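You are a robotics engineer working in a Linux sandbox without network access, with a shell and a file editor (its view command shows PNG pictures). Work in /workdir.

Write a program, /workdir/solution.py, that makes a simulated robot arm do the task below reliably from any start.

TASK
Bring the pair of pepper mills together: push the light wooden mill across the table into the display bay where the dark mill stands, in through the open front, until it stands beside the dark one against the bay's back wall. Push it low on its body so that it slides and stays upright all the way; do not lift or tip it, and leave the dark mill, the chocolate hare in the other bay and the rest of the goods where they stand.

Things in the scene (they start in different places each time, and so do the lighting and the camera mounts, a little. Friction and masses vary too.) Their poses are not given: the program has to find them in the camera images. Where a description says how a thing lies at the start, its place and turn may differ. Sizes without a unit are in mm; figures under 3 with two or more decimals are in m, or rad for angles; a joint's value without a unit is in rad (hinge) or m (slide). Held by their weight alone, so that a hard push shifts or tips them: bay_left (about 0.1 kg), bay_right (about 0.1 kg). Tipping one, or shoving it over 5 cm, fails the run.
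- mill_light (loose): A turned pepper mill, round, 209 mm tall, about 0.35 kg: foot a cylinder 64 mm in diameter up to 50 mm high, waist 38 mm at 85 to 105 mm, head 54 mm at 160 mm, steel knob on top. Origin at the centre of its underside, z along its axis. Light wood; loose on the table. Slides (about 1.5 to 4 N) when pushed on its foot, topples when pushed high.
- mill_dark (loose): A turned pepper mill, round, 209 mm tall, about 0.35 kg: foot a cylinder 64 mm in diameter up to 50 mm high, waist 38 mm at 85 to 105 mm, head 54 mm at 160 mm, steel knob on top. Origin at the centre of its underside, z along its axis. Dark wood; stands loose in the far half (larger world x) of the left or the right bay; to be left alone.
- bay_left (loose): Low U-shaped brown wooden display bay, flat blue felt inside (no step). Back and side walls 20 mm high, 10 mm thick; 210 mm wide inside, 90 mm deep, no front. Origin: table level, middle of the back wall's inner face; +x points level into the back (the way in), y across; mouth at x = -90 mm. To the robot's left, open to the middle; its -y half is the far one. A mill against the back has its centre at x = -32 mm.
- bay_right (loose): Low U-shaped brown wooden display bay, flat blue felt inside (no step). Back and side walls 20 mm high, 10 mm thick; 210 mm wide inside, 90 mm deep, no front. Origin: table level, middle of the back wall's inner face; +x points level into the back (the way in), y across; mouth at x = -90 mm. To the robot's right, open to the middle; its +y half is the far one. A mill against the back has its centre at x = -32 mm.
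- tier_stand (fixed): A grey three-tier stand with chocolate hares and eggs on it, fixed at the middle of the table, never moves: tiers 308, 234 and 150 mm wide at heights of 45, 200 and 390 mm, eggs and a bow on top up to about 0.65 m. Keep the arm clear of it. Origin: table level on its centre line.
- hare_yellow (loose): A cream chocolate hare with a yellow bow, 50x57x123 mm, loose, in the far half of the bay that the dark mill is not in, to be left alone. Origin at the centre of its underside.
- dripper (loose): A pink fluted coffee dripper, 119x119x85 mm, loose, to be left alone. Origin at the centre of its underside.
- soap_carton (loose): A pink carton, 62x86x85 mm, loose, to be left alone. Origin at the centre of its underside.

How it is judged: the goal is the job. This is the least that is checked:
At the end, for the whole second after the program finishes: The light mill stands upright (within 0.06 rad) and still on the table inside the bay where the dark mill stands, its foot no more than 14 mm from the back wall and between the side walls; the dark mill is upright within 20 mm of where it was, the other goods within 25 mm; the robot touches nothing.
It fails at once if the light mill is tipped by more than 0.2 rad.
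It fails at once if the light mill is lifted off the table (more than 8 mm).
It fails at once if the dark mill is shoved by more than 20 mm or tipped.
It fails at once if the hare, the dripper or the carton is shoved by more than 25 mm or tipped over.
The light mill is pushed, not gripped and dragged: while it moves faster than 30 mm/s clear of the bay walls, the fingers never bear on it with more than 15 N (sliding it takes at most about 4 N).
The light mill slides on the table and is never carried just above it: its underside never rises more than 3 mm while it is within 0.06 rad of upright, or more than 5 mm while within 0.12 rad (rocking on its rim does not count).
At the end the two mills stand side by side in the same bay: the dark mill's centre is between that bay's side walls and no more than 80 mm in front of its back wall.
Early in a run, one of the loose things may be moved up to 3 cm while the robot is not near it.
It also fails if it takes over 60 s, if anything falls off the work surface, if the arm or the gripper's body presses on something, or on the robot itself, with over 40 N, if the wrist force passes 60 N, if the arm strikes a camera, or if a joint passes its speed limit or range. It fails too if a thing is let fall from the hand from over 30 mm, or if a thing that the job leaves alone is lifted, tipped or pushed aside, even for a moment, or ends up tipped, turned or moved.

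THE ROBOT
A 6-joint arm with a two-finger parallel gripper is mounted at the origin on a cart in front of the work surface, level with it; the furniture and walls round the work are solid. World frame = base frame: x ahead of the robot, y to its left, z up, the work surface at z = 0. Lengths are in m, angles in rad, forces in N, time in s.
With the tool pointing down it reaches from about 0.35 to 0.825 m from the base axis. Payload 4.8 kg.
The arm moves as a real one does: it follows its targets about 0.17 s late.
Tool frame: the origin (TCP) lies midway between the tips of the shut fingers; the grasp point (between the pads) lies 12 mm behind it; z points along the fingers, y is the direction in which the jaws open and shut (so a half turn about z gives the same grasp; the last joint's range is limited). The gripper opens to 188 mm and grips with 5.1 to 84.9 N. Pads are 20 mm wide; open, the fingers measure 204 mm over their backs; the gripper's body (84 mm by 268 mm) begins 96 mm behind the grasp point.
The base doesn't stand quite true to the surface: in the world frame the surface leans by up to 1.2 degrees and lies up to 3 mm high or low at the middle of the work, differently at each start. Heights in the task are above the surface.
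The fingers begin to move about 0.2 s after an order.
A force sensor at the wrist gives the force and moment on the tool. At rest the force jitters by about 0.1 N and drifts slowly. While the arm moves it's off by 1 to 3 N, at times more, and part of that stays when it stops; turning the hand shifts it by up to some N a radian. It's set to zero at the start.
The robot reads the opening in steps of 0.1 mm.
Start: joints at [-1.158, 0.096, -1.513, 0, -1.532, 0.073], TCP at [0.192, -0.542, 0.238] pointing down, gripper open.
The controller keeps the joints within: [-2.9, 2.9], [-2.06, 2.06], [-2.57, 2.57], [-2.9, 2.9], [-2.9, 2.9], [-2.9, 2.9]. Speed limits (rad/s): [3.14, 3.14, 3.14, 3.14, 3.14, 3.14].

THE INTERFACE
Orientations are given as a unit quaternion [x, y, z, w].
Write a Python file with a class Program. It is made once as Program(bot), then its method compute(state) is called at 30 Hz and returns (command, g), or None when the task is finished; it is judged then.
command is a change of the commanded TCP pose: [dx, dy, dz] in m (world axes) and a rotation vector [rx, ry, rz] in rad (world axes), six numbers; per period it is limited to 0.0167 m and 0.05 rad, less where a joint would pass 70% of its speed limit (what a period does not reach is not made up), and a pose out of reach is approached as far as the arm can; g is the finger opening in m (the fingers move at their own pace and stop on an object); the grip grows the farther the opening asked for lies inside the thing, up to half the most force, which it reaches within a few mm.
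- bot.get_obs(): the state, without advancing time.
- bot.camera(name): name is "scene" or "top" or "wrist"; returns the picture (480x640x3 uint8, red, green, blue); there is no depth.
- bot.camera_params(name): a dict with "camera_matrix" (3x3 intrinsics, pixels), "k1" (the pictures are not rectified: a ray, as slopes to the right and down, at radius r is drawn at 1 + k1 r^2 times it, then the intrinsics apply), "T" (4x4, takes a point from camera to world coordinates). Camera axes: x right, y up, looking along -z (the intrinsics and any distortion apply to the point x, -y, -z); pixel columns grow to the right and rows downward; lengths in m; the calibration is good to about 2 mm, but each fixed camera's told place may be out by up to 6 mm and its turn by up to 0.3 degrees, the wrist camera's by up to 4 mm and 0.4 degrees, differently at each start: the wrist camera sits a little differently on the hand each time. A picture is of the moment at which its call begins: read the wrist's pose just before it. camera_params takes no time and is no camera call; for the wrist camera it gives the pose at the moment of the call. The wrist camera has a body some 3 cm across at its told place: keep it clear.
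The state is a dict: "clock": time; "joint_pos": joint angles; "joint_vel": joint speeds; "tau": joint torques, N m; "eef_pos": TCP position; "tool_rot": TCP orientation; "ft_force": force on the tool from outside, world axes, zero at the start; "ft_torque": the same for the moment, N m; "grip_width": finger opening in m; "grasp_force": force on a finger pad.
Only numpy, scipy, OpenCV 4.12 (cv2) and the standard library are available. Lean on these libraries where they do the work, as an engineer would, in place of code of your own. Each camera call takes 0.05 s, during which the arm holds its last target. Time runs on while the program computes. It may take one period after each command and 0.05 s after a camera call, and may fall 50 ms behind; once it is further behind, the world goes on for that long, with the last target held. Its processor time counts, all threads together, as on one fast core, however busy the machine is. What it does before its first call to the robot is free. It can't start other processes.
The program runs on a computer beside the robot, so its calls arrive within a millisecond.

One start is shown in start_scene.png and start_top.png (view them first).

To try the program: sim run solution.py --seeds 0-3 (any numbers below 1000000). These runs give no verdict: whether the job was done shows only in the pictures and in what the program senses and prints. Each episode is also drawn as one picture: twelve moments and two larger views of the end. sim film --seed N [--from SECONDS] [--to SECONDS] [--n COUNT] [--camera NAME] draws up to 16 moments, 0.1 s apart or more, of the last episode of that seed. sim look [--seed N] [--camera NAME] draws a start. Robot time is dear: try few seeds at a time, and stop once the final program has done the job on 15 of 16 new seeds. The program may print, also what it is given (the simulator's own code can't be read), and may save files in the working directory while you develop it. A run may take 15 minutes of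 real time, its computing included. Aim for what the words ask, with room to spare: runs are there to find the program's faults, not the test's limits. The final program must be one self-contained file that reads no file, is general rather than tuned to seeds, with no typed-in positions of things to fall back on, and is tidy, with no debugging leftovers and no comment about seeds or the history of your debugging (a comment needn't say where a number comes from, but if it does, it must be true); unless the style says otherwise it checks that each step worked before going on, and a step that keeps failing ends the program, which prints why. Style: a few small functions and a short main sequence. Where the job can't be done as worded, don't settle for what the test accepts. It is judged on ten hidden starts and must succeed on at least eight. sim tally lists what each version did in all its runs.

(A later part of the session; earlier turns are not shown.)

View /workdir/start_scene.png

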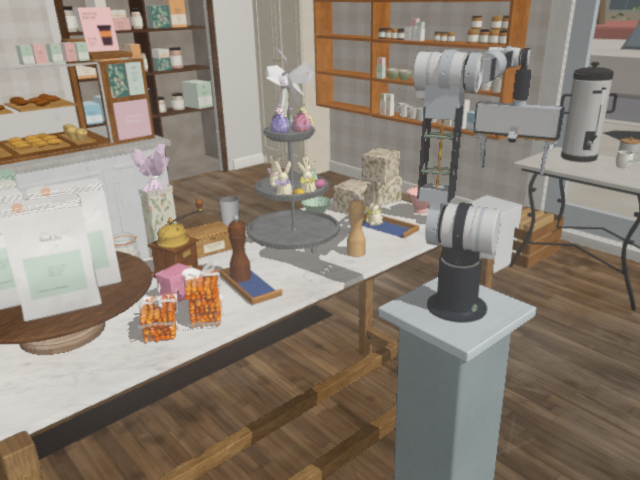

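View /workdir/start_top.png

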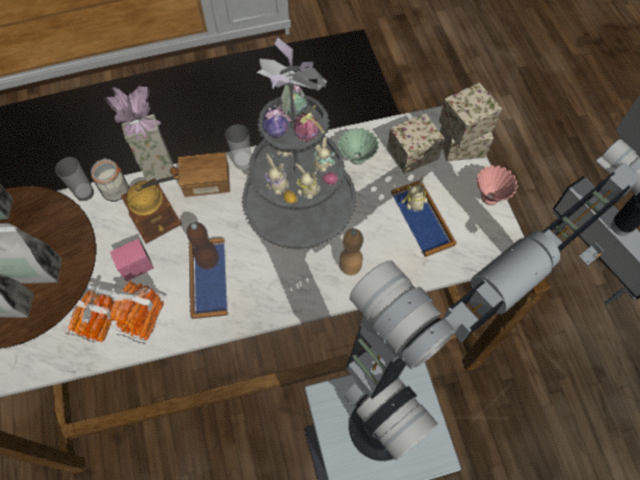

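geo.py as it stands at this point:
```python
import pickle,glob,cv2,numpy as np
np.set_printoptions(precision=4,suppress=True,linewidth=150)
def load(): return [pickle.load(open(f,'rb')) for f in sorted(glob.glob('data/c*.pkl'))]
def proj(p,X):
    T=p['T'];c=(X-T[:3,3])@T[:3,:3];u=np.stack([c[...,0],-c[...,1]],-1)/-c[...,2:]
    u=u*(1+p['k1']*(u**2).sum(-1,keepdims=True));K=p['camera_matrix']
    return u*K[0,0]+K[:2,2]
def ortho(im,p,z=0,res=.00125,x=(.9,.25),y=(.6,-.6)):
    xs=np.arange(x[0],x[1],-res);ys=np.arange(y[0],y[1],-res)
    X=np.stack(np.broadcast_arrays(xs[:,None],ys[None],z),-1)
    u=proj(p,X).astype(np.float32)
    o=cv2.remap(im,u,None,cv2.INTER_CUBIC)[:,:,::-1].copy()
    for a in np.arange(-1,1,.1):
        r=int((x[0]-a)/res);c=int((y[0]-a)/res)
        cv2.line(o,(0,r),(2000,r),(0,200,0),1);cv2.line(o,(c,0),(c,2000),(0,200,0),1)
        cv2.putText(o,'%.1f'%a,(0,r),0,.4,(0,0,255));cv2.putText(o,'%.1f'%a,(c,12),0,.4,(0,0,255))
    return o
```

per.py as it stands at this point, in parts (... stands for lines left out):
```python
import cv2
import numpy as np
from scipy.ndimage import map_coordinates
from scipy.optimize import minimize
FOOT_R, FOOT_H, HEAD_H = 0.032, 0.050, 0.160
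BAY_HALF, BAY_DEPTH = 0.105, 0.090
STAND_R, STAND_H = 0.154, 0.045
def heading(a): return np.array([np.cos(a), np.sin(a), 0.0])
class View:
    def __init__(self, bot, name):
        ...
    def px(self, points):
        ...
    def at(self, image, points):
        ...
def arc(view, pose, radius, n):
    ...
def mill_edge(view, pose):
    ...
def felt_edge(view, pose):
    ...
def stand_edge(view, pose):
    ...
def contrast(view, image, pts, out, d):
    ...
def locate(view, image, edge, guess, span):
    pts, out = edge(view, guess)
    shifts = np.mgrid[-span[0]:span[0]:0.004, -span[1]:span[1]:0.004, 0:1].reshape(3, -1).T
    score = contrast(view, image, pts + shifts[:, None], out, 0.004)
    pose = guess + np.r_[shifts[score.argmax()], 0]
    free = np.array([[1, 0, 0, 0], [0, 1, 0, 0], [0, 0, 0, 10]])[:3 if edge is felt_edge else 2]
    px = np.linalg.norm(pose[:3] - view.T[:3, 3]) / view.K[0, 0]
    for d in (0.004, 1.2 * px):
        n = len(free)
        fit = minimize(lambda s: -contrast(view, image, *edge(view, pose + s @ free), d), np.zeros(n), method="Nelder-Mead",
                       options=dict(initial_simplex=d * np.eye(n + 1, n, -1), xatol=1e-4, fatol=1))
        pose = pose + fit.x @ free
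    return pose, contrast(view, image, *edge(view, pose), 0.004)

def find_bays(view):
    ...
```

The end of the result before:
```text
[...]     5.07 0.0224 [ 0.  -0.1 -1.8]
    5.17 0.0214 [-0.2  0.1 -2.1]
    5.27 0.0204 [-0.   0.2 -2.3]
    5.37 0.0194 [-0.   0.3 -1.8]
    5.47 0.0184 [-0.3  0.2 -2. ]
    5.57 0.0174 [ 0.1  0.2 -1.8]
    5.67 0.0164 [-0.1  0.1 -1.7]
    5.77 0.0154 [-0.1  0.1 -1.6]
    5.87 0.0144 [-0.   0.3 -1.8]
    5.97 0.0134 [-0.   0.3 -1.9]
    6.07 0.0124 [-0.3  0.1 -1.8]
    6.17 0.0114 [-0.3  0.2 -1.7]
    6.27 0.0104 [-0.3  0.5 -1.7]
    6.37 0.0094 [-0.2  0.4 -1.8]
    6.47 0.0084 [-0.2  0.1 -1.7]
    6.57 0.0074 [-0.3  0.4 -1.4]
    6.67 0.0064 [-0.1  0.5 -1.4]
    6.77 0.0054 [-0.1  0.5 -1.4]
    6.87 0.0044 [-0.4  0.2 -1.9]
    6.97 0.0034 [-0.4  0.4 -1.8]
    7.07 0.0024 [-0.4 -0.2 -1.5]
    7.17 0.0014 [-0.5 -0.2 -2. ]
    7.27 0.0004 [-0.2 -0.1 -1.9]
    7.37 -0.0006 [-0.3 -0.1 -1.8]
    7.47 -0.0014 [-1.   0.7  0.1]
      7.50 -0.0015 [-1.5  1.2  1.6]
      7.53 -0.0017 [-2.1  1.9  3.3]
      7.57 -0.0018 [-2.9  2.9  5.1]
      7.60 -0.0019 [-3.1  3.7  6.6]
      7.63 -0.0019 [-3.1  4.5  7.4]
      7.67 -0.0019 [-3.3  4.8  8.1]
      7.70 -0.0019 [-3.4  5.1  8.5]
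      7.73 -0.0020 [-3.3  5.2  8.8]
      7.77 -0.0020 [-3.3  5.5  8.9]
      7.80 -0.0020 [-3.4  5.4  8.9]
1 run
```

```bash
cd /workdir; cat > solution.py <<'E'
"""Push the light pepper mill into the bay of the dark one.

The two fingertips, held a little closer together than the mill's foot is wide, form a
cradle that pushes the foot without gripping it. The way is made of three straight strokes.
The hand is wide, so its lean is planned for each stroke to keep it clear of the stand and
the goods, and is changed only while the fingers are off the mill.

A thing's pose is [x, y, z, yaw]; a hand pose is [x, y, z, heading, roll, tilt].
"""
from collections import deque
from types import SimpleNamespace

import cv2
import numpy as np
from scipy.ndimage import map_coordinates
from scipy.optimize import least_squares, minimize
from scipy.spatial.transform import Rotation

# Things. Solids are upright cylinders: radius, bottom, top.
FOOT_R, FOOT_H, HEAD_R, HEAD_H = 0.032, 0.050, 0.027, 0.160
BAY_HALF, BAY_DEPTH, WALL, WALL_H = 0.105, 0.090, 0.010, 0.020
TIER_R, TIER_H = 0.154, 0.045
MILL = [(FOOT_R, 0, 0.065), (0.022, 0, 0.14), (HEAD_R, 0.135, 0.21)]
STAND = [(TIER_R, 0, 0.05), (0.117, 0.175, 0.33), (0.08, 0.36, 0.65)]
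HARE = [(0.033, 0, 0.125)]

# Robot. Points are in the tool frame.
RATE, LAG = 30, 6                   # periods per second; periods by which the arm trails
OPENING = 0.050
SHOULDER, WRIST_BACK, MIN_REACH = np.array([0, 0, 0.244]), 0.369, 0.29
FINGERS = np.array([(x, s * y, z) for x in (-0.01, 0.01) for s in (-1, 1)
                    for y, z in ((OPENING / 2 + 0.008, 0), (0.055, -0.08))])
BODY = np.array([(x, y, z) for x in (-0.042, 0.042) for y in np.linspace(-0.134, 0.134, 9)
                 for z in np.linspace(-0.108, -0.215, 4) if abs(y) > 0.13 or z > -0.11]
                + [(0.085, -0.014, -0.2)])
CRADLE_ANGLE = np.arcsin(OPENING / 2 / FOOT_R)

# Pushing.
SKIM = 0.007                        # fingertips above the table
STAND_OFF = 0.018                   # fingers drawn back from the mill between strokes
HOVER = np.array([-0.08, 0, 0.24, 0, 0, 0])
DOOR = -0.125                       # depth in the bay frame at which the last stroke begins
LAST_LOOK, END_GAP, MAX_GAP = 0.014, 0.001, 0.005       # foot to back wall
PUSH_SPEED, MAX_FORCE = 0.05, 10.0
UP = np.array([0, 0, 1.0])


class Failed(Exception):
    pass


def require(ok, why):
    if not ok:
        raise Failed(why)


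def unit(angle):
    return np.stack([np.cos(angle), np.sin(angle), 0 * angle], -1)


def from_bay(bay, depth, across):
    return bay[:3] + np.multiply.outer(depth, unit(bay[3])) + np.multiply.outer(across, unit(bay[3] + np.pi / 2))


def in_bay(bay, point):
    return unit(bay[3] + np.array([0, np.pi / 2])) @ (point[:3] - bay[:3])


def far_side(bay):
    """Sign of the bay's y axis in its far half."""
    return -np.sign(np.sin(bay[3]))


# ---------------------------------------------------------------- seeing

class View:
    """One picture: how warm (wood +, felt -) and how dark it is at points of the world."""

    def __init__(self, bot, name):
        params = bot.camera_params(name)
        self.K, self.k1, self.T = np.array(params["camera_matrix"]), params["k1"], np.array(params["T"])
        self.eye = self.T[:3, 3]
        red, green, blue = cv2.split(cv2.GaussianBlur(np.float32(bot.camera(name)), (0, 0), 0.8))
        self.warm = (red - blue) / (red + blue + 10)
        self.dark = -np.log(green + 10) / 3

    def sample(self, image, points):
        local = (points - self.eye) @ self.T[:3, :3]
        ray = local[..., :2] * [1, -1] / np.maximum(-local[..., 2:], 1e-3)
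        r2 = np.minimum((ray ** 2).sum(-1, keepdims=True), 1)
        pixel = ray * (1 + self.k1 * r2) * np.diag(self.K)[:2] + self.K[:2, 2]
        return map_coordinates(image, [pixel[..., 1], pixel[..., 0]], order=1, cval=np.nan)


def facing_arc(eye, pose, count):
    return unit(np.arctan2(*(eye[:2] - pose[:2])[::-1]) + np.linspace(-np.pi / 2, np.pi / 2, count))


def mill_outline(eye, pose):
    """Points on the outline seen from the eye, and their outward directions."""
    rim = facing_arc(eye, pose, 24)
    out = np.r_[rim, np.repeat(rim[[0, -1]], 8, 0), np.repeat(rim[[0, -1]], 4, 0)]
    radius = np.repeat([FOOT_R, HEAD_R], [40, 8])
    height = np.r_[np.zeros(24), np.tile(np.linspace(0.006, FOOT_H, 8), 2),
                   np.tile(HEAD_H + np.linspace(-0.01, 0.01, 4), 2)]
    return pose[:3] + radius[:, None] * out + height[:, None] * UP, out


def bay_outline(eye, pose):
    """The three walls: the bottom edge of a face turned to the eye, else its top edge."""
    along, across = np.linspace(0.005 - BAY_DEPTH, -0.015, 10), np.linspace(-0.09, 0.09, 24)
    points, turn = [], []
    for shift, flip in ((0, np.pi), (WALL, 0)):
        points += [from_bay(pose, shift, across)] + [from_bay(pose, along, s * (BAY_HALF + shift)) for s in (1, -1)]
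        turn += [flip + np.repeat([0, np.pi / 2, -np.pi / 2], [24, 10, 10])]
    points, out = np.concatenate(points), unit(pose[3] + np.concatenate(turn))
    hidden = ((eye - points) * out).sum(1, keepdims=True) < 0
    return points + hidden * WALL_H * UP, out


def stand_outline(eye, pose):
    out = facing_arc(eye, pose, 40)
    return pose[:3] + TIER_R * out + TIER_H * UP, out


def locate(view, outline, guess, span):
    """The pose within span of the guess whose outline has most contrast, and that contrast (0..1)."""
    image = view.dark if outline is stand_outline else view.warm

    def contrast(points, out, reach):
        step = view.sample(image, points - reach * out) - view.sample(image, points + reach * out)
        return np.tanh(np.nan_to_num(step) / 0.2).mean(-1)

    grid = 0.004
    points, out = outline(view.eye, guess)
    shifts = np.mgrid[-span:span:grid, -span:span:grid, 0:1].reshape(3, -1).T
    pose = guess + np.r_[shifts[contrast(points + shifts[:, None], out, grid).argmax()], 0]
    free = np.diag([1, 1, 0, 10])[[0, 1, 3] if outline is bay_outline else [0, 1]]
    for reach in (grid, 1.2 * np.linalg.norm(pose[:3] - view.eye) / view.K[0, 0]):
        simplex = reach * np.eye(len(free) + 1, len(free), -1)
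        fit = minimize(lambda s: -contrast(*outline(view.eye, pose + s @ free), reach), simplex[0],
                       method="Nelder-Mead", options=dict(initial_simplex=simplex, xatol=1e-4, fatol=1))
        pose = pose + fit.x @ free
    return pose, contrast(*outline(view.eye, pose), grid)


def find(view, outline, guess, span, name):
    pose, score = locate(view, outline, guess, span)
    require(score > 0.15, f"cannot see the {name}")
    return pose


def find_bays(view):
    """The two largest patches of blue on the table; each opens towards the other."""
    grid = np.mgrid[0.25:0.85:0.003, -0.7:0.7:0.003, 0:1][..., 0].transpose(1, 2, 0)
    count, labels, stats, _ = cv2.connectedComponentsWithStats(np.uint8(view.sample(view.warm, grid) < -0.12))
    require(count > 2, "cannot see two bays")
    boxes = [cv2.boxPoints(cv2.minAreaRect(np.float32(grid[labels == i][:, :2])))
             for i in 1 + np.argsort(-stats[1:, cv2.CC_STAT_AREA])[:2]]
    bays = []
    for box, other in zip(boxes, boxes[::-1]):
        inward = min(box[1] - box[0], box[2] - box[1], key=np.linalg.norm)
        inward = inward * np.sign(inward @ (box - other).mean(0))
        guess = np.r_[box.mean(0) + inward / 2, 0, np.arctan2(inward[1], inward[0])]
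        bays.append(find(view, bay_outline, guess, 0.03, "bay"))
    return bays


def survey(view):
    """Everything that matters, to about a centimetre, from the top camera."""
    bays = find_bays(view)
    goods = [locate(view, mill_outline, np.r_[from_bay(bay, -BAY_DEPTH / 2, far_side(bay) * BAY_HALF / 2), 0], 0.035)[0]
             for bay in bays]
    column = np.linspace(0.02, 0.12, 10)[:, None] * UP
    darkness = [np.median(view.sample(view.dark, pose[:3] + column)) for pose in goods]
    require(np.ptp(darkness) > 0.08, "cannot tell the dark mill from the hare")
    target = int(np.argmax(darkness))
    middle = np.mean(bays, 0)
    return SimpleNamespace(bay=bays[target], dark=goods[target], hare=goods[1 - target],
                           mill=find(view, mill_outline, middle, 0.18, "light mill"),
                           stand=find(view, stand_outline, middle + [TIER_R, 0, 0, 0], 0.12, "stand"))


# ---------------------------------------------------------------- planning

def tool_rotation(lean):
    return Rotation.from_euler("ZXY", lean * np.array([1, 1, -1])) * Rotation.from_euler("x", np.pi)


def cradle(mill, lean, back=0.0):
    """Hand pose with the fingertips at the foot of a mill standing at that point, or back from it."""
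    axes = tool_rotation(lean).as_matrix()
    ahead = np.sqrt(FOOT_R ** 2 - (OPENING / 2 * np.cos(lean[1])) ** 2) + back
    tcp = mill - ahead * unit(lean[0]) - 0.01 * axes[:, 0] * [1, 1, 0]
    return np.r_[tcp + (SKIM - (FINGERS @ axes[2]).min()) * UP, lean]


def solids(pose, shape):
    return [(pose[0], pose[1], *cylinder) for cylinder in shape]


def clearance(points, cylinders):
    """Distance from each set of points to each cylinder."""
    x, y, radius, bottom, top = np.transpose(cylinders)
    side = np.hypot(points[..., :1] - x, points[..., 1:2] - y) - radius
    end = np.maximum(bottom - points[..., 2:], points[..., 2:] - top)
    return (np.hypot(side.clip(0), end.clip(0)) + np.maximum(side, end).clip(None, 0)).min(-2)


def margins(scene, stops, leans, from_above):
    """Room, in metres, left by the hand and the mill on strokes from stop to stop."""
    near_wall = from_bay(scene.bay, np.linspace(-BAY_DEPTH, 0, 4), -far_side(scene.bay) * (BAY_HALF + WALL / 2))
    things = (solids(scene.stand, STAND) + solids(scene.dark, MILL) + solids(scene.hare, HARE)
              + [(x, y, WALL / 2, 0, WALL_H) for x, y, _ in near_wall])
    starts = np.array([cradle(stop, lean, STAND_OFF) for stop, lean in zip(stops, leans)])
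    ends = np.array([cradle(stop, lean) for stop, lean in zip(stops[1:], leans)])
    rise = np.linspace(0.12, 1, 8)[:, None] * HOVER
    poses = np.concatenate([*np.linspace(starts, ends, 5), cradle(stops[-1], leans[-1], 2 * STAND_OFF) + rise]
                           + [starts[0] + rise] * from_above)
    axes = tool_rotation(poses[:, 3:]).as_matrix().transpose(0, 2, 1)
    hand = poses[:, None, :3] + np.r_[BODY, FINGERS] @ axes
    body = (ends[:, :3] - stops[1:])[:, None] + BODY @ axes[:len(leans)]
    feet = np.linspace(stops[:-1], stops[1:], 5)[1:].reshape(-1, 1, 3)
    way = np.diff(stops, axis=0)
    slant = np.arctan2(way[:, 1], way[:, 0]) - leans[:, 0]
    return np.r_[clearance(hand, things).ravel(),
                 clearance(feet, things).ravel() - FOOT_R + 0.01,
                 clearance(body, solids((0, 0), MILL)).ravel(),
                 body[..., 2].min(1) - WALL_H,
                 np.linalg.norm(poses[:, :3] - WRIST_BACK * axes[:, 2] - SHOULDER, axis=1) - MIN_REACH,
                 1.5 * FOOT_R * (CRADLE_ANGLE - abs(slant))]


def slot(scene, gap):
    """Place for the mill, gap short of the back wall, midway between the dark mill and the near wall."""
    side = far_side(scene.bay)
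    return from_bay(scene.bay, -FOOT_R - gap, (in_bay(scene.bay, scene.dark)[1] - side * (FOOT_R + BAY_HALF)) / 2)


def plan(scene, strokes, from_above=False):
    """Lay out the remaining strokes with the most room; return the first one's goal and lean."""
    bay, side, end = scene.bay, far_side(scene.bay), slot(scene, 0)
    (depth, across), end_across = in_bay(bay, scene.mill), in_bay(bay, end)[1]
    depths = np.linspace(max(DOOR, 0.65 * depth), depth, strokes - 1, endpoint=False)[::-1]

    def layout(x):
        yaw, roll, tilt = x[strokes - 1:].reshape(-1, 3).T
        stops = np.vstack([scene.mill[:3], from_bay(bay, depths, x[:strokes - 1]), end]) * [1, 1, 0]
        return stops, np.c_[side * (yaw - np.pi / 2), side * roll, tilt]

    def cost(x):
        return np.exp(-margins(scene, *layout(x), from_above) / 0.012)

    def variables(stops_across, lean):
        return np.r_[stops_across * np.ones(strokes - 1), np.tile(lean, strokes)]

    best = least_squares(cost, variables(np.linspace(across, end_across, strokes)[1:].clip(-0.19, 0.19), (0.2, 0.15, 0.6)),
                         bounds=(variables(-0.2, (-0.35, 0, 0.4)), variables(0.2, (0.7, 0.3, 0.75))),
                         x_scale=variables(0.1, (1, 1, 1)), max_nfev=20, ftol=1e-2)
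    stops, leans = layout(best.x)
    room = margins(scene, stops, leans, from_above).min()
    require(room > 0, "no way for the hand past the stand and the goods")
    return stops[1], leans[0]


# ---------------------------------------------------------------- acting

class Program:
    def __init__(self, bot):
        self.bot = bot
        self.steps = self.run()
        self.touches = []

    def compute(self, state):
        self.state = state
        try:
            return next(self.steps, None)
        except Failed as why:
            print("Stopped:", why)
            return None

    def step(self, target):
        """One period towards the target, with feedback against the arm's sag."""
        def difference(pose, position, rotation):
            return np.r_[pose[:3] - position, (tool_rotation(pose[3:]) * rotation.inv()).as_rotvec()]

        error = difference(self.trail[0], self.state["eef_pos"], Rotation.from_quat(self.state["tool_rot"]))
        advance = difference(target, self.trail[-1][:3], tool_rotation(self.trail[-1][3:]))
        self.trail.append(target)
        return advance + 0.06 * error.clip(-0.004, 0.004), OPENING

    def move(self, goal, speed, settle=8, max_force=MAX_FORCE):
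        """Straight move with soft ends; gives up, backing off, if something resists."""
        start, force = self.trail[-1], self.state["ft_force"]
        seconds = max(np.linalg.norm((goal - start)[:3]) / speed, abs(goal - start)[3:].max() / 1.2)
        rate = np.convolve(np.ones(int(seconds * RATE) + 1), np.hanning(14))
        for share in np.r_[np.cumsum(rate) / rate.sum(), np.ones(settle)]:
            yield self.step(start + share * (goal - start))
            if np.linalg.norm(self.state["ft_force"] - force) > max_force:
                yield from self.move(self.trail[0], speed, max_force=np.inf)
                raise Failed("the hand met unexpected resistance")

    def touch_table(self):
        """Lower the fingertips until they feel the table, and note where that is."""
        start, recent = self.trail[-1], deque([self.state["ft_force"][2]] * 12, 12)
        for drop in np.arange(0, 0.035, 0.01 / RATE):
            yield self.step(start - np.r_[drop * UP, 0, 0, 0])
            if self.state["ft_force"][2] - np.median(recent) > 2.5:
                tips = self.state["eef_pos"] + Rotation.from_quat(self.state["tool_rot"]).apply(FINGERS)
                self.touches.append(tips[tips[:, 2].argmin()])
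                return
            recent.append(self.state["ft_force"][2])
        raise Failed("did not feel the table")

    def on_table(self, pose):
        """The pose at the table's height, from the touches so far; the work runs mainly along y."""
        _, y, z = np.transpose(self.touches)
        slope = np.polyfit(y, z, 1)[0].clip(-0.021, 0.021) if np.ptp(y) > 0.04 else 0
        return np.r_[pose[:2], z[-1] + slope * (pose[1] - y[-1]), pose[3:]]

    def stroke(self, scene, goal, lean):
        """Take up the lean behind the mill, feel for the table, and push the mill to the goal."""
        yield from self.move(cradle(scene.mill[:3], lean, STAND_OFF), 0.05, settle=4)
        yield from self.touch_table()
        start = self.on_table(scene.mill[:3])
        yield from self.move(cradle(start, lean, STAND_OFF), 0.05, settle=0, max_force=20)
        yield from self.move(cradle(start, lean), 0.025, settle=0)
        yield from self.push(scene, goal, lean, PUSH_SPEED)

    def push(self, scene, goal, lean, speed):
        """Push the cradled mill to the goal and see that it came along. Keeps the view and its error."""
        scene.mill = np.r_[self.on_table(goal), 0]
        yield from self.move(cradle(scene.mill[:3], lean), speed)
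        self.view = View(self.bot, "wrist")
        self.bias = find(self.view, mill_outline, scene.mill, 0.02, "light mill") - scene.mill
        require(np.linalg.norm(self.bias) < 0.012, "the mill slipped out of the fingertips")

    def see_bay(self, scene, span):
        """Measure the bay and the dark mill against the cradled mill; return its gap to the back wall."""
        scene.bay = find(self.view, bay_outline, self.on_table(scene.bay) + self.bias, span, "bay") - self.bias
        scene.dark = find(self.view, mill_outline, self.on_table(scene.dark) + self.bias, span, "dark mill") - self.bias
        return -FOOT_R - in_bay(scene.bay, scene.mill)[0]

    def approach(self):
        """Find everything, and come down behind the mill after a second look from above it."""
        tool = Rotation.from_quat(self.state["tool_rot"]) * Rotation.from_euler("x", np.pi)
        start = np.r_[self.state["eef_pos"], tool.as_euler("ZXY") * [1, 1, -1]]
        self.trail = deque([start] * LAG, LAG)
        yield from self.move(start * [0.75, 0.75, 1, 1, 1, 1] + np.r_[0.07 * UP, 0, 0, 0], 0.25, settle=4)
        scene = survey(View(self.bot, "top"))
        _, lean = plan(scene, 3, from_above=True)
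        yield from self.move(cradle(scene.mill[:3], lean, STAND_OFF) + HOVER, 0.25, settle=15)
        scene.mill = find(View(self.bot, "wrist"), mill_outline, scene.mill, 0.05, "light mill")
        goal, lean = plan(scene, 3, from_above=True)
        scene.mill[2] = 0.005       # the table may lie higher than the base
        behind = cradle(scene.mill[:3], lean, STAND_OFF)
        yield from self.move(behind + HOVER, 0.15, settle=0)
        yield from self.move(behind, 0.15, settle=0)
        return scene, goal, lean

    def run(self):
        scene, goal, lean = yield from self.approach()
        yield from self.stroke(scene, goal, lean)

        yield from self.move(cradle(scene.mill[:3], lean, STAND_OFF), 0.05, settle=0)
        goal, lean = plan(scene, 2)
        yield from self.stroke(scene, goal, lean)
        self.see_bay(scene, 0.045)

        yield from self.move(cradle(scene.mill[:3], lean, STAND_OFF), 0.05, settle=0)
        _, lean = plan(scene, 1)
        yield from self.stroke(scene, slot(scene, LAST_LOOK), lean)
        gap = self.see_bay(scene, 0.012)
        for _ in range(3):
            if gap > END_GAP + 0.0015:
                yield from self.push(scene, scene.mill[:3] + (gap - END_GAP) * unit(scene.bay[3]), lean, 0.015)
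                gap = self.see_bay(scene, 0.008)

        clear = cradle(scene.mill[:3], lean, 2 * STAND_OFF)
        yield from self.move(clear, 0.04, settle=0)
        yield from self.move(clear + HOVER / 2, 0.12)
        view = View(self.bot, "wrist")
        bay = find(view, bay_outline, scene.bay, 0.015, "bay")
        gap = -FOOT_R - in_bay(bay, find(view, mill_outline, scene.mill, 0.015, "light mill"))[0]
        require(gap < MAX_GAP, f"the mill stands {1000 * gap:.0f} mm from the back wall")
        print(f"Done: the mill stands {1000 * gap:.1f} mm from the back wall")
E
cat > t2.py <<'E'
from geo import *
import solution as S, time
class B:
    def __init__(s,d): s.d=d
    def camera_params(s,n): return s.d[n+'_p']
    def camera(s,n): return s.d[n]
lo=S.locate;sc=[]
def L(*a):
    r=lo(*a);sc.append(r[1]);return r
S.locate=L
mg=S.margins;last=[0]
def M(*a):
    r=mg(*a);last[0]=(r.min(),a[1],a[2]);return r
S.margins=M
for k,d in enumerate(load()):
    sc.clear();t=time.time();s=S.survey(S.View(B(d),'top'));t1=time.time()
    g,l=S.plan(s,3,True)
    print(k,s.bay[[0,1,3]].round(3),s.mill[:2].round(3),s.stand[:2].round(3),S.in_bay(s.bay,s.dark).round(3),s.hare[:2].round(3),np.round(sc,2),'%.2f %.2f room %.3f'%(t1-t,time.time()-t1,last[0][0]),l.round(2))
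E
OMP_NUM_THREADS=1 python3 t2.py
```

```text
0 [ 0.544 -0.36  -1.385] [0.433 0.011] [0.665 0.042] [-0.033  0.058] [0.589 0.25 ] [0.76 0.88 0.83 0.66 0.78 0.53] 0.45 0.15 room 0.028 [-1.25  0.16  0.68]
1 [0.545 0.338 1.576] [ 0.447 -0.007] [0.655 0.057] [-0.04  -0.067] [ 0.538 -0.362] [0.82 0.81 0.49 0.85 0.76 0.47] 0.34 0.27 room 0.011 [ 1.2  -0.01  0.75]
2 [ 0.517 -0.297 -1.581] [ 0.469 -0.03 ] [0.669 0.051] [-0.04   0.063] [0.559 0.33 ] [0.89 0.81 0.63 0.87 0.8  0.48] 0.35 0.20 room 0.019 [-1.08  0.16  0.75]
3 [ 0.481 -0.406 -1.556] [0.436 0.057] [0.658 0.041] [-0.037  0.062] [0.546 0.242] [0.85 0.78 0.66 0.81 0.74 0.52] 0.39 0.16 room 0.021 [-1.1   0.09  0.7 ]
4 [0.54  0.318 1.319] [ 0.444 -0.088] [0.653 0.045] [-0.038 -0.06 ] [ 0.537 -0.367] [0.82 0.81 0.45 0.82 0.79 0.63] 0.38 0.26 room 0.020 [ 1.4  -0.14  0.69]
5 [ 0.455 -0.325 -1.587] [0.432 0.061] [0.656 0.042] [-0.037  0.065] [0.537 0.353] [0.82 0.91 0.8  0.64 0.77 0.58] 0.34 0.11 room 0.025 [-1.41  0.17  0.68]
6 [ 0.526 -0.295 -1.502] [0.425 0.1  ] [0.664 0.044] [-0.044  0.063] [0.567 0.348] [0.86 0.75 0.57 0.67 0.59 0.53] 0.38 0.22 room 0.026 [-1.43  0.14  0.67]
7 [0.495 0.364 1.373] [0.46 0.02] [0.663 0.045] [-0.039 -0.062] [ 0.529 -0.269] [0.84 0.84 0.52 0.87 0.81 0.54] 0.39 0.15 room 0.020 [ 1.41 -0.17  0.72]
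8 [ 0.555 -0.419 -1.475] [0.427 0.007] [0.66  0.043] [-0.037  0.059] [0.597 0.283] [0.8  0.9  0.87 0.67 0.84 0.61] 0.31 0.17 room 0.031 [-1.24  0.16  0.68]
9 [0.517 0.391 1.359] [0.45  0.032] [0.666 0.047] [-0.042 -0.063] [ 0.564 -0.306] [0.84 0.84 0.5  0.86 0.78 0.51] 0.40 0.17 room 0.023 [ 1.36 -0.17  0.7 ]
10 [0.512 0.332 1.337] [ 0.433 -0.039] [0.659 0.047] [-0.041 -0.056] [ 0.582 -0.347] [0.8  0.76 0.5  0.73 0.64 0.53] 0.37 0.18 room 0.029 [ 1.5  -0.15  0.69]
11 [0.47  0.31  1.313] [0.425 0.073] [0.649 0.047] [-0.037 -0.059] [ 0.501 -0.346] [0.82 0.81 0.48 0.83 0.77 0.49] 0.40 0.15 room 0.022 [ 1.36 -0.16  0.71]
12 [0.47  0.316 1.561] [0.425 0.114] [0.658 0.056] [-0.04  -0.061] [ 0.598 -0.273] [0.8  0.81 0.51 0.89 0.77 0.58] 0.40 0.14 room 0.027 [ 1.29 -0.14  0.71]
13 [0.522 0.33  1.356] [ 0.489 -0.074] [0.66  0.049] [-0.038 -0.06 ] [ 0.509 -0.321] [0.84 0.82 0.58 0.77 0.72 0.58] 0.36 0.21 room 0.022 [ 1.65 -0.17  0.71]
14 [0.55  0.39  1.313] [0.42  0.067] [0.657 0.049] [-0.04  -0.056] [ 0.603 -0.346] [0.75 0.77 0.4  0.69 0.5  0.54] 0.37 0.19 room 0.027 [ 1.33 -0.16  0.69]
15 [0.548 0.322 1.463] [ 0.467 -0.03 ] [0.666 0.046] [-0.039 -0.059] [ 0.54 -0.31] [0.76 0.76 0.48 0.67 0.64 0.45] 0.35 0.37 room 0.020 [ 1.37 -0.16  0.7 ]
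16 [0.52  0.4   1.329] [0.434 0.07 ] [0.659 0.051] [-0.04  -0.064] [ 0.585 -0.258] [0.8  0.8  0.41 0.85 0.72 0.56] 0.36 0.14 room 0.026 [ 1.33 -0.16  0.7 ]
17 [0.522 0.335 1.414] [ 0.443 -0.11 ] [0.652 0.046] [-0.04  -0.064] [ 0.554 -0.31 ] [0.71 0.73 0.42 0.67 0.53 0.52] 0.35 0.21 room 0.021 [ 1.16 -0.2   0.64]
18 [0.542 0.395 1.405] [ 0.466 -0.067] [0.658 0.042] [-0.043 -0.06 ] [ 0.57 -0.36] [0.86 0.85 0.49 0.9  0.76 0.59] 0.34 0.16 room 0.023 [ 1.45 -0.17  0.7 ]
19 [0.491 0.348 1.328] [0.436 0.074] [0.662 0.054] [-0.041 -0.057] [ 0.551 -0.282] [0.83 0.75 0.51 0.69 0.59 0.52] 0.36 0.10 room 0.023 [ 1.35 -0.15  0.7 ]
20 [ 0.499 -0.358 -1.56 ] [0.467 0.078] [0.669 0.052] [-0.035  0.059] [0.553 0.277] [0.83 0.82 0.73 0.52 0.52 0.35] 0.37 0.23 room 0.020 [-1.53  0.3   0.6 ]
21 [ 0.528 -0.425 -1.306] [ 0.448 -0.001] [0.657 0.04 ] [-0.041  0.056] [0.576 0.268] [0.86 0.6  0.69 0.51 0.76 0.43] 0.35 0.17 room 0.024 [-1.22  0.15  0.73]
22 [0.457 0.34  1.487] [ 0.455 -0.036] [0.66  0.043] [-0.042 -0.061] [ 0.572 -0.22 ] [0.85 0.86 0.53 0.93 0.78 0.57] 0.29 0.14 room 0.019 [ 1.19 -0.2   0.65]
23 [0.483 0.394 1.343] [ 0.434 -0.033] [0.661 0.04 ] [-0.039 -0.061] [ 0.543 -0.311] [0.84 0.8  0.63 0.87 0.78 0.58] 0.35 0.12 room 0.030 [ 1.53 -0.16  0.67]
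24 [ 0.457 -0.303 -1.572] [ 0.465 -0.049] [0.652 0.054] [-0.034  0.06 ] [0.505 0.346] [0.9  0.8  0.66 0.8  0.47 0.55] 0.36 0.23 room 0.013 [-1.05  0.13  0.75]
25 [ 0.498 -0.406 -1.357] [0.429 0.007] [0.655 0.049] [-0.039  0.062] [0.559 0.236] [0.69 0.76 0.64 0.55 0.6  0.51] 0.38 0.20 room 0.027 [-1.27  0.16  0.68]
26 [0.445 0.289 1.51 ] [ 0.459 -0.028] [0.652 0.051] [-0.041 -0.064] [ 0.537 -0.341] [0.73 0.77 0.42 0.78 0.63 0.53] 0.31 0.12 room 0.020 [ 1.63 -0.16  0.72]
27 [0.545 0.385 1.406] [ 0.444 -0.016] [0.664 0.045] [-0.042 -0.059] [ 0.569 -0.283] [0.85 0.83 0.47 0.9  0.74 0.48] 0.35 0.20 room 0.026 [ 1.39 -0.17  0.68]
28 [0.53  0.326 1.39 ] [ 0.464 -0.127] [0.655 0.055] [-0.042 -0.063] [ 0.564 -0.379] [0.8  0.82 0.43 0.86 0.72 0.59] 0.39 0.24 room 0.021 [ 1.58 -0.16  0.68]
29 [0.549 0.339 1.323] [0.439 0.08 ] [0.66  0.054] [-0.041 -0.06 ] [ 0.588 -0.3  ] [0.82 0.82 0.52 0.85 0.74 0.47] 0.39 0.24 room 0.023 [ 1.25 -0.13  0.73]
```

```bash
cd /workdir; cat > wrap.txt <<'E'

import pickle, glob
_L={'st':[],'views':[],'fits':[]}
_V=View.__init__
def _vi(s,bot,name):
    class P:
        def camera_params(_,n): s.p=bot.camera_params(n); return s.p
        def camera(_,n): s.im=bot.camera(n); return s.im
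    t=bot.get_obs()['clock'];_V(s,P(),name); s.n=len(_L['views']); _L['views'].append((t,name,s.p,s.im))
View.__init__=_vi
_lo=locate
def locate(view,outline,guess,span):
    r=_lo(view,outline,guess,span);_L['fits'].append((view.n,outline.__name__,guess,span,r[0],r[1]));return r
_mg=margins;_last=[0]
def margins(*a):
    r=_mg(*a);_last[0]=r.min();return r
_pl=plan
def plan(*a,**k):
    r=_pl(*a,**k);_L.setdefault('plans',[]).append((r,_last[0]));return r
_c=Program.compute
def _cc(s,st):
    r=_c(s,st);_L['st'].append((st,s.trail[-1]))
    if r is None:
        _L['touch']=s.touches;n=len(glob.glob('/workdir/data/r*.pkl'));print('log',n);pickle.dump(_L,open('/workdir/data/r%03d.pkl'%n,'wb'))
    return r
Program.compute=_cc
E
cat > show.py <<'E'
from geo import *
import sys,solution as S
rows=[]
for n in sys.argv[1].split(','):
    L=pickle.load(open('data/r%03d.pkl'%int(n),'rb'));ims=[]
    print('== run',n);print('plans',[(r[0][:2].round(3).tolist(),r[1].round(2).tolist(),round(float(m),3)) for r,m in L.get('plans',[])]);print('touch',np.round(L['touch'],4).tolist())
    for i,(t,name,p,im) in enumerate(L['views']):
        if name!='wrist': continue
        im=im[:,:,::-1].copy();s=''
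        for vn,o,g,sp,pose,sc in L['fits']:
            if vn==i:
                s+=' | %s d=%s s=%.2f'%(o[:4],((pose-g)[[0,1,3]]*1e3).round(1),sc)
                for u in proj(p,getattr(S,o)(p['T'][:3,3],pose)[0]):
                    if abs(u).max()<2000: cv2.circle(im,tuple(np.round(u).astype(int)),2,(0,255,0),-1)
        print('%.1f'%t,s);ims.append(im)
    ims=(ims+[np.zeros((480,640,3),np.uint8)]*6)[:6]
    rows+=[np.hstack(ims[:3]),np.hstack(ims[3:])]
    print('Jmax',np.abs([s['joint_pos'] for s,_ in L['st']]).max(0).round(2),'min|J5|',np.abs([s['joint_pos'][4] for s,_ in L['st']]).min().round(2))
    if len(sys.argv)>2:
        for j in range(6,len(L['st']),int(sys.argv[2])):
            s=L['st'][j][0];print('%.1f'%s['clock'],s['eef_pos'],((s['eef_pos']-L['st'][j-6][1][:3])*1e3).round(1),s['ft_force'].round(1),round(s['grasp_force'],1))
cv2.imwrite('pics/z.png',np.vstack(rows))
E
cat solution.py wrap.txt > dev.py; sim run dev.py --seeds 0-0; python3 show.py 0 8
```

View /workdir/pics/z.png

```text
seed 0: ran (34.93 s, 0.37 s of it while the program computed)
  peaks (forces smoothed over 0.04 s; joint_speed as a share of its limit): {'wrist_N': 13.04, 'joint_speed': 0.55}
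  printed:
    Done: the mill stands 0.9 mm from the back wall
    log 0
seed 0 drawn, picture: /workdir/pics/film_41_0.png
1 run
== run 0
plans [([0.435, -0.12], [-1.25, 0.16, 0.68], 0.028), ([0.436, -0.126], [-1.24, 0.16, 0.68], 0.03), ([0.48, -0.244], [-1.22, 0.15, 0.65], 0.029), ([0.501, -0.342], [-1.3, 0.21, 0.65], 0.029)]
touch [[0.3804, 0.0393, 0.0023], [0.388, -0.0864, 0.0009], [0.437, -0.1995, -0.0004]]
4.5  | mill d=[ -5.7 -12.5   0. ] s=0.61
14.1  | mill d=[-2.8  3.7  0. ] s=0.77
21.6  | mill d=[-2.9  3.3  0. ] s=0.74 | bay_ d=[ 3.4 -4.7 34.7] s=0.46 | mill d=[0.2 2.9 0. ] s=0.41
28.2  | mill d=[-1.5  4.   0. ] s=0.86 | bay_ d=[-3.2  3.3 -1.7] s=0.55 | mill d=[-3.  -0.5  0. ] s=0.65
29.6  | mill d=[-1.4  4.   0. ] s=0.79 | bay_ d=[ 1.2 -0.4 23.9] s=0.57 | mill d=[-0.   0.2  0. ] s=0.65
30.4  | mill d=[-1.3  4.   0. ] s=0.79 | bay_ d=[ 0.  -0.   1.7] s=0.57 | mill d=[-0.1  0.1  0. ] s=0.65
33.6  | bay_ d=[-1.6  4.   5.1] s=0.52 | mill d=[-1.9  3.5  0. ] s=0.87
Jmax [1.16 1.02 2.56 1.   1.76 2.48] min|J5| 0.56
0.2 [ 0.193  -0.5402  0.2349] [-0.   0.   0.3] [-0.3  0.1 -0.5] 0.0
0.5 [ 0.1841 -0.5214  0.2488] [-2.5  0.9  4.9] [-0.  -0.8 -0.6] 0.0
0.7 [ 0.1666 -0.4714  0.2744] [-1.1 -2.1  3.1] [-1.  -0.7 -0.3] 0.0
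1.0 [ 0.1484 -0.419   0.2988] [-0.9 -1.2  0.8] [-0.3  1.3 -0.4] 0.0
1.6 [ 0.1451 -0.4048  0.3041] [ 0.3  0.3 -0.5] [ 0.1  0.  -0. ] 0.0
1.9 [ 0.1452 -0.4041  0.3037] [-0.  -0.2 -0.8] [ 0.4 -0.3 -0.3] 0.0
2.1 [ 0.1612 -0.3639  0.3009] [-1.  -0.2  0.5] [-1.1 -0.2 -0.5] 0.0
2.4 [ 0.1871 -0.3022  0.2951] [-0.7  1.2  0.7] [ 0.3  0.4 -0. ] 0.0
2.7 [ 0.2125 -0.2424  0.2903] [-0.7  0.7  2. ] [-3.3  2.7  0.1] 0.0
3.0 [ 0.2391 -0.1833  0.2826] [ 0.4 -0.5  0.4] [0.7 0.2 0.5] 0.0
3.2 [ 0.2645 -0.123   0.2753] [ 0.4 -0.5 -0.9] [-0.4 -1.3 -0.5] 0.0
3.5 [ 0.2903 -0.062   0.27  ] [ 0.7  0.2 -0.2] [0.2 1.1 0.2] 0.0
3.8 [ 0.3161 -0.0015  0.2614] [ 1.   0.3 -2.7] [-0.5  0.3 -0.7] 0.0
4.0 [0.3345 0.0451 0.2565] [-2.3 -4.2 -2.5] [0.  1.9 0. ] 0.0
4.3 [0.3398 0.0551 0.2589] [0.8 0.4 0.5] [ 0.3  0.1 -0.6] 0.0
4.5 [0.34   0.0554 0.26  ] [0.9 0.7 1.6] [ 0.1 -0.  -0.8] 0.0
4.9 [0.3397 0.0552 0.2605] [0.8 0.7 1.9] [ 0.4  0.7 -1.5] 0.0
5.2 [0.3346 0.0457 0.2636] [0.8 2.  0.9] [-0.2 -1.  -0.6] 0.0
5.5 [0.3332 0.041  0.2627] [-0.  -1.2 -0.4] [-0.2  0.1  0.1] 0.0
5.7 [0.3409 0.0411 0.2417] [ 0.7 -1.1 -0.4] [ 1.2 -0.8  1.3] 0.0
6.0 [0.3523 0.0419 0.2043] [-0.4 -0.3 -0.2] [1.  0.8 0.4] 0.0
6.3 [0.364  0.0426 0.1659] [-1.3  0.4 -1. ] [-1.1 -0.6 -0.4] 0.0
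6.5 [0.3772 0.0424 0.1287] [-0.7  0.2 -0.5] [-1.  -1.  -0.3] 0.0
6.8 [0.3902 0.0422 0.0915] [-0.2  0.  -0.1] [-0.4 -0.4 -0.7] 0.0
7.1 [0.4029 0.0421 0.0541] [ 0.  -0.1  0.2] [-0.3 -0.1  0.1] 0.0
7.3 [0.4116 0.0416 0.0273] [-1.  -0.6  2.2] [ 0.4 -0.5 -1.1] 0.0
7.6 [0.4133 0.0416 0.0229] [ 0.2 -0.5 -0.4] [ 0.4  0.1 -0.6] 0.0
7.9 [0.4133 0.0416 0.0225] [ 0.2 -0.6 -0.8] [ 0.4  0.1 -0.5] 0.0
8.1 [0.4142 0.0424 0.0232] [ 1.   0.2 -0. ] [ 0.4  0.1 -0.4] 0.0
8.4 [0.4142 0.043  0.0214] [1.1 0.8 0.7] [ 0.1 -0.2  0.1] 0.0
8.7 [0.4142 0.0436 0.0188] [1.  1.4 0.9] [ 0.  -0.3 -0.5] 0.0
8.9 [0.4128 0.0425 0.015 ] [-0.4  0.4 -0.3] [-0.7  0.  -0.3] 0.0
9.2 [0.4131 0.0421 0.0131] [-0.1 -0.1  0.5] [-4.6  4.5  8. ] 4.2
9.5 [0.4131 0.042  0.013 ] [-0.  -0.2  0. ] [-5.6  5.3  9.8] 4.9
9.7 [0.4127 0.0408 0.0173] [-0.5 -1.4 -2.7] [-0.  -0.5 -0.5] 0.0
10.0 [0.4118 0.0405 0.0196] [-1.3 -1.7 -0.9] [ 0.  -0.3 -0.3] 0.0
10.3 [0.4128 0.0381 0.0211] [-1.5 -0.6  0.6] [-0.6 -0.6 -0.3] 0.0
10.5 [0.4186 0.0349 0.023 ] [2.2 2.4 2.4] [0.6 0.3 0.2] 0.0
10.8 [0.419  0.0274 0.0211] [0.6 0.8 0.6] [-0.4 -0.6 -0.2] 0.0
11.1 [0.4188 0.025  0.0203] [-0.1 -0.2 -0.2] [ 0.2  0.2 -0.6] 0.0
11.3 [0.4194 0.0214 0.0203] [ 0.3 -0.7 -0.2] [-0.2  1.  -0.9] 0.4
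11.6 [0.4198 0.0092 0.0203] [-0.2 -0.2 -0.3] [-0.3  1.  -0.8] 0.4
11.9 [ 0.4208 -0.004   0.0204] [-0.2 -0.2 -0.1] [-0.6  0.6 -1.4] 0.4
12.1 [ 0.4218 -0.0172  0.0206] [-0.1 -0.1 -0. ] [ 0.2  0.7 -1.7] 0.5
12.4 [ 0.4228 -0.0304  0.0206] [ 0. -0.  0.] [-0.7  1.1 -2. ] 0.5
12.7 [ 0.4238 -0.0436  0.0206] [0. 0. 0.] [-0.4  0.5 -1.8] 0.6
12.9 [ 0.4247 -0.0569  0.0206] [0. 0. 0.] [ 0.1  0.4 -1.6] 0.6
13.2 [ 0.4256 -0.0702  0.0206] [ 0. -0.  0.] [-0.1  0.8 -1.2] 0.6
13.5 [ 0.4266 -0.0834  0.0206] [0. 0. 0.] [-0.7  1.1 -1.2] 0.6
13.7 [ 0.4273 -0.0955  0.0206] [-0.1  0.6  0. ] [ 0.   0.6 -1.6] 0.6
14.0 [ 0.4276 -0.0989  0.0206] [-0.   0.2 -0. ] [-0.2  1.1 -1.3] 0.6
14.3 [ 0.4277 -0.0992  0.0206] [ 0.1 -0.1  0. ] [-0.3  1.  -1.4] 0.6
14.6 [ 0.4273 -0.0973  0.0212] [ 0.6 -1.1  0.6] [ 0.2 -0.2 -0.9] 0.0
14.8 [ 0.4226 -0.0861  0.0204] [-0.2 -1.1 -0.2] [-0.2  0.1 -0.7] 0.0
15.1 [ 0.4209 -0.0817  0.0199] [-1.   0.4 -0.7] [-0.   0.  -0.2] 0.0
15.4 [ 0.4213 -0.0807  0.0204] [0.1 1.6 0.2] [-0.1 -0.6 -0.5] 0.0
15.7 [ 0.4228 -0.0813  0.0218] [2.1 1.1 1.7] [ 0.8 -0.3 -0.3] 0.0
15.9 [ 0.4209 -0.0822  0.0188] [0.2 0.1 0.4] [ 0.1  0.3 -0.7] 0.0
16.2 [ 0.4203 -0.0826  0.0154] [-0.5 -0.2 -0.3] [ 0.  -0.1 -0.3] 0.0
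16.4 [ 0.4203 -0.0829  0.0125] [-0.4 -0.5 -0.6] [-0.3 -0.1 -0.3] 0.0
16.7 [ 0.4207 -0.0832  0.0112] [-0.1 -0.8  0.8] [-4.2  4.1  7.8] 4.1
17.0 [ 0.4207 -0.0831  0.0113] [-0.1 -0.7 -0.7] [-3.6  2.5  4.5] 2.5
17.2 [ 0.4191 -0.0834  0.015 ] [-1.6 -1.  -3.1] [-0.2 -0.1 -0.2] 0.0
17.5 [ 0.4208 -0.0827  0.0183] [-0.1 -0.1  0. ] [ 0.  -0.1 -1. ] 0.0
17.8 [ 0.4222 -0.0859  0.0187] [-0.4  1.4  0.5] [-0.5  0.3 -0.6] 0.0
18.1 [ 0.4258 -0.0928  0.0195] [1.  0.7 1.3] [ 0.1  0.1 -0. ] 0.0
18.3 [ 0.4279 -0.098   0.0198] [1.2 0.7 1.5] [-0.1  0.4  0.2] 0.3
18.6 [ 0.4279 -0.0993  0.0188] [ 0.9 -0.   0.6] [-0.7  0.8  0.8] 0.5
18.9 [ 0.4299 -0.1053  0.0182] [ 0.9 -0.5  0.1] [-0.5  1.9  0.7] 0.7
19.1 [ 0.4327 -0.1176  0.0171] [-0.9 -0.4 -0.9] [-0.7  1.6  2.6] 1.1
19.4 [ 0.4366 -0.13    0.0164] [-1.7 -0.4 -1.5] [-0.8  0.9 -0.1] 1.1
19.6 [ 0.4422 -0.1421  0.017 ] [-0.7 -0.  -0.7] [-0.2  1.3 -1.7] 0.8
19.9 [ 0.4481 -0.1544  0.018 ] [0.5 0.2 0.5] [-0.2  0.3 -1.5] 0.7
20.2 [ 0.4527 -0.1669  0.018 ] [0.5 0.1 0.5] [-0.2  0.5 -1.5] 0.7
20.4 [ 0.4573 -0.1794  0.0178] [0.4 0.  0.4] [-0.4  1.1 -1.4] 0.7
20.7 [ 0.4618 -0.1919  0.0175] [0.3 0.  0.3] [-0.3  0.8 -1.2] 0.8
21.0 [ 0.4663 -0.2044  0.0172] [ 0.2 -0.   0.2] [-0.4  0.6  0.2] 0.8
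21.2 [ 0.4701 -0.215   0.017 ] [-0.3  0.7  0.1] [0.2 1.  1.2] 0.9
21.5 [ 0.471  -0.2175  0.0169] [-0.1  0.1 -0. ] [-0.6  1.7  1.5] 0.9
21.8 [ 0.4711 -0.2177  0.0168] [ 0.  -0.1 -0.1] [-0.4  1.9  1.5] 1.0
22.1 [ 0.4708 -0.2148  0.0175] [ 1.3 -1.2  0.6] [ 0.5 -0.7  0.6] 0.0
22.4 [ 0.466  -0.2031  0.0169] [ 0.4 -0.5  0. ] [-0.1  1.  -0.4] 0.0
22.6 [ 0.4645 -0.2     0.0167] [-0.4  0.7 -0.2] [-0.1 -0.2 -0.4] 0.0
22.9 [ 0.467  -0.1989  0.0192] [-0.2  0.9  1. ] [ 0.1  0.7 -0.1] 0.0
23.2 [ 0.4683 -0.1991  0.0193] [-0.2  0.1  0.4] [-0.1 -0.1 -0.4] 0.0
23.4 [ 0.4678 -0.1999  0.0173] [-0.7 -0.6 -0.3] [0.4 0.1 0.2] 0.0
23.7 [ 0.4684 -0.1988  0.0143] [-0.1  0.4 -0.6] [-0.4 -0.2 -0. ] 0.0
24.0 [ 0.469  -0.1987  0.0124] [0.5 0.6 0.1] [-1.8  1.6  3.3] 1.9
24.2 [ 0.4691 -0.1991  0.0118] [0.6 0.2 1.2] [-4.9  6.9  9.2] 4.8
24.5 [ 0.4676 -0.199   0.0132] [-0.9  0.3 -3.7] [-0.4 -0.6 -0.5] 0.0
24.8 [ 0.4662 -0.1999  0.0166] [-2.3 -0.6 -2.3] [-0.8  0.1 -0.7] 0.0
25.0 [ 0.4684 -0.203   0.0203] [-0.6 -1.6  1.5] [ 0.1 -0.3 -0.9] 0.0
25.3 [ 0.4717 -0.2076  0.021 ] [ 0.9 -0.1  2.2] [-0.1 -0.1 -0.2] 0.0
25.6 [ 0.4731 -0.2136  0.0192] [0.5 0.2 0.4] [ 0.3 -0.3 -0.5] 0.0
25.8 [ 0.4736 -0.2163  0.0187] [ 0.2  0.3 -0.1] [-0.5  0.7  0.8] 0.4
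26.1 [ 0.4741 -0.2184  0.0187] [ 0.5 -0.6 -0.2] [-0.3  1.3  0.9] 0.5
26.4 [ 0.4763 -0.2287  0.0186] [ 0.2 -0.1 -0.1] [-0.1  0.3 -0.2] 0.4
26.6 [ 0.4788 -0.2415  0.0185] [-0.1 -0.  -0.1] [-0.5  1.5 -0.4] 0.4
26.9 [ 0.4817 -0.2544  0.0184] [-0.1  0.  -0. ] [-0.6  1.1 -0.8] 0.4
27.2 [ 0.4846 -0.2672  0.0183] [-0.  0. -0.] [-0.3  0.9 -0.3] 0.4
27.4 [ 0.4875 -0.2801  0.0181] [0. 0. 0.] [-0.   0.8 -0.1] 0.4
27.7 [ 0.4904 -0.2928  0.018 ] [-0.   0.2  0. ] [-0.2  1.  -0.7] 0.4
28.0 [ 0.4918 -0.2996  0.0179] [-0.2  0.6  0. ] [-0.4  0.8 -0.4] 0.4
28.3 [ 0.4921 -0.3003  0.0179] [ 0.1 -0.1  0. ] [-0.6  1.2 -0.2] 0.4
28.6 [ 0.4921 -0.3007  0.0179] [ 0.1 -0.3  0. ] [-0.4  1.1 -0.4] 0.4
28.8 [ 0.4927 -0.3034  0.0179] [ 0.1 -0.1  0. ] [-0.1  1.1 -0.6] 0.4
29.1 [ 0.4933 -0.3071  0.0178] [-0. -0.  0.] [-0.1  1.1 -0.1] 0.4
29.4 [ 0.4937 -0.309   0.0178] [-0.1  0.1  0. ] [-0.1  1.   0. ] 0.4
29.7 [ 0.4938 -0.3092  0.0178] [-0. -0. -0.] [-0.2  1.  -0.3] 0.5
29.9 [ 0.4939 -0.3095  0.0178] [ 0.  -0.2 -0. ] [-0.2  1.2 -0.2] 0.5
30.2 [ 0.4941 -0.3105  0.0178] [-0.   0.1 -0. ] [-0.   1.  -0.2] 0.5
30.5 [ 0.4942 -0.3107  0.0178] [0. 0. 0.] [ 0.1  1.  -0.2] 0.5
30.8 [ 0.4941 -0.3107  0.0178] [ 0.1 -0.2  0. ] [ 0.1  1.2 -0.1] 0.5
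31.1 [ 0.4933 -0.305   0.0185] [ 1.2 -1.3  0.7] [ 0.3 -0.2 -0.6] 0.0
31.3 [ 0.4892 -0.2929  0.0178] [-0.   0.5  0. ] [ 0.7 -0.1 -0.7] 0.0
31.6 [ 0.486  -0.2823  0.0176] [-0.4  0.8 -0.2] [-0.3  0.  -0.4] 0.0
31.9 [ 0.4843 -0.2762  0.0175] [-0.1  0.  -0.2] [ 0.2  0.5 -0.2] 0.0
32.1 [ 0.4832 -0.2758  0.0191] [-0.9  0.2  0.7] [ 0.3  0.1 -0.7] 0.0
32.4 [ 0.4771 -0.2762  0.0393] [-0.4 -0.1  0.9] [ 0.6 -0.3 -0.2] 0.0
32.6 [ 0.464  -0.2777  0.0674] [-3.5 -1.7 -1. ] [ 0.  -0.9 -0.6] 0.0
32.9 [ 0.4524 -0.2765  0.094 ] [-5.1 -0.4 -4.4] [ 0.3  0.1 -0.6] 0.0
33.2 [ 0.4471 -0.2757  0.1252] [-0.6  0.3 -2.6] [1.4 0.4 1.2] 0.0
33.5 [ 0.4474 -0.2753  0.1387] [3.  0.8 0.9] [ 0.2  0.4 -0.1] 0.0
```

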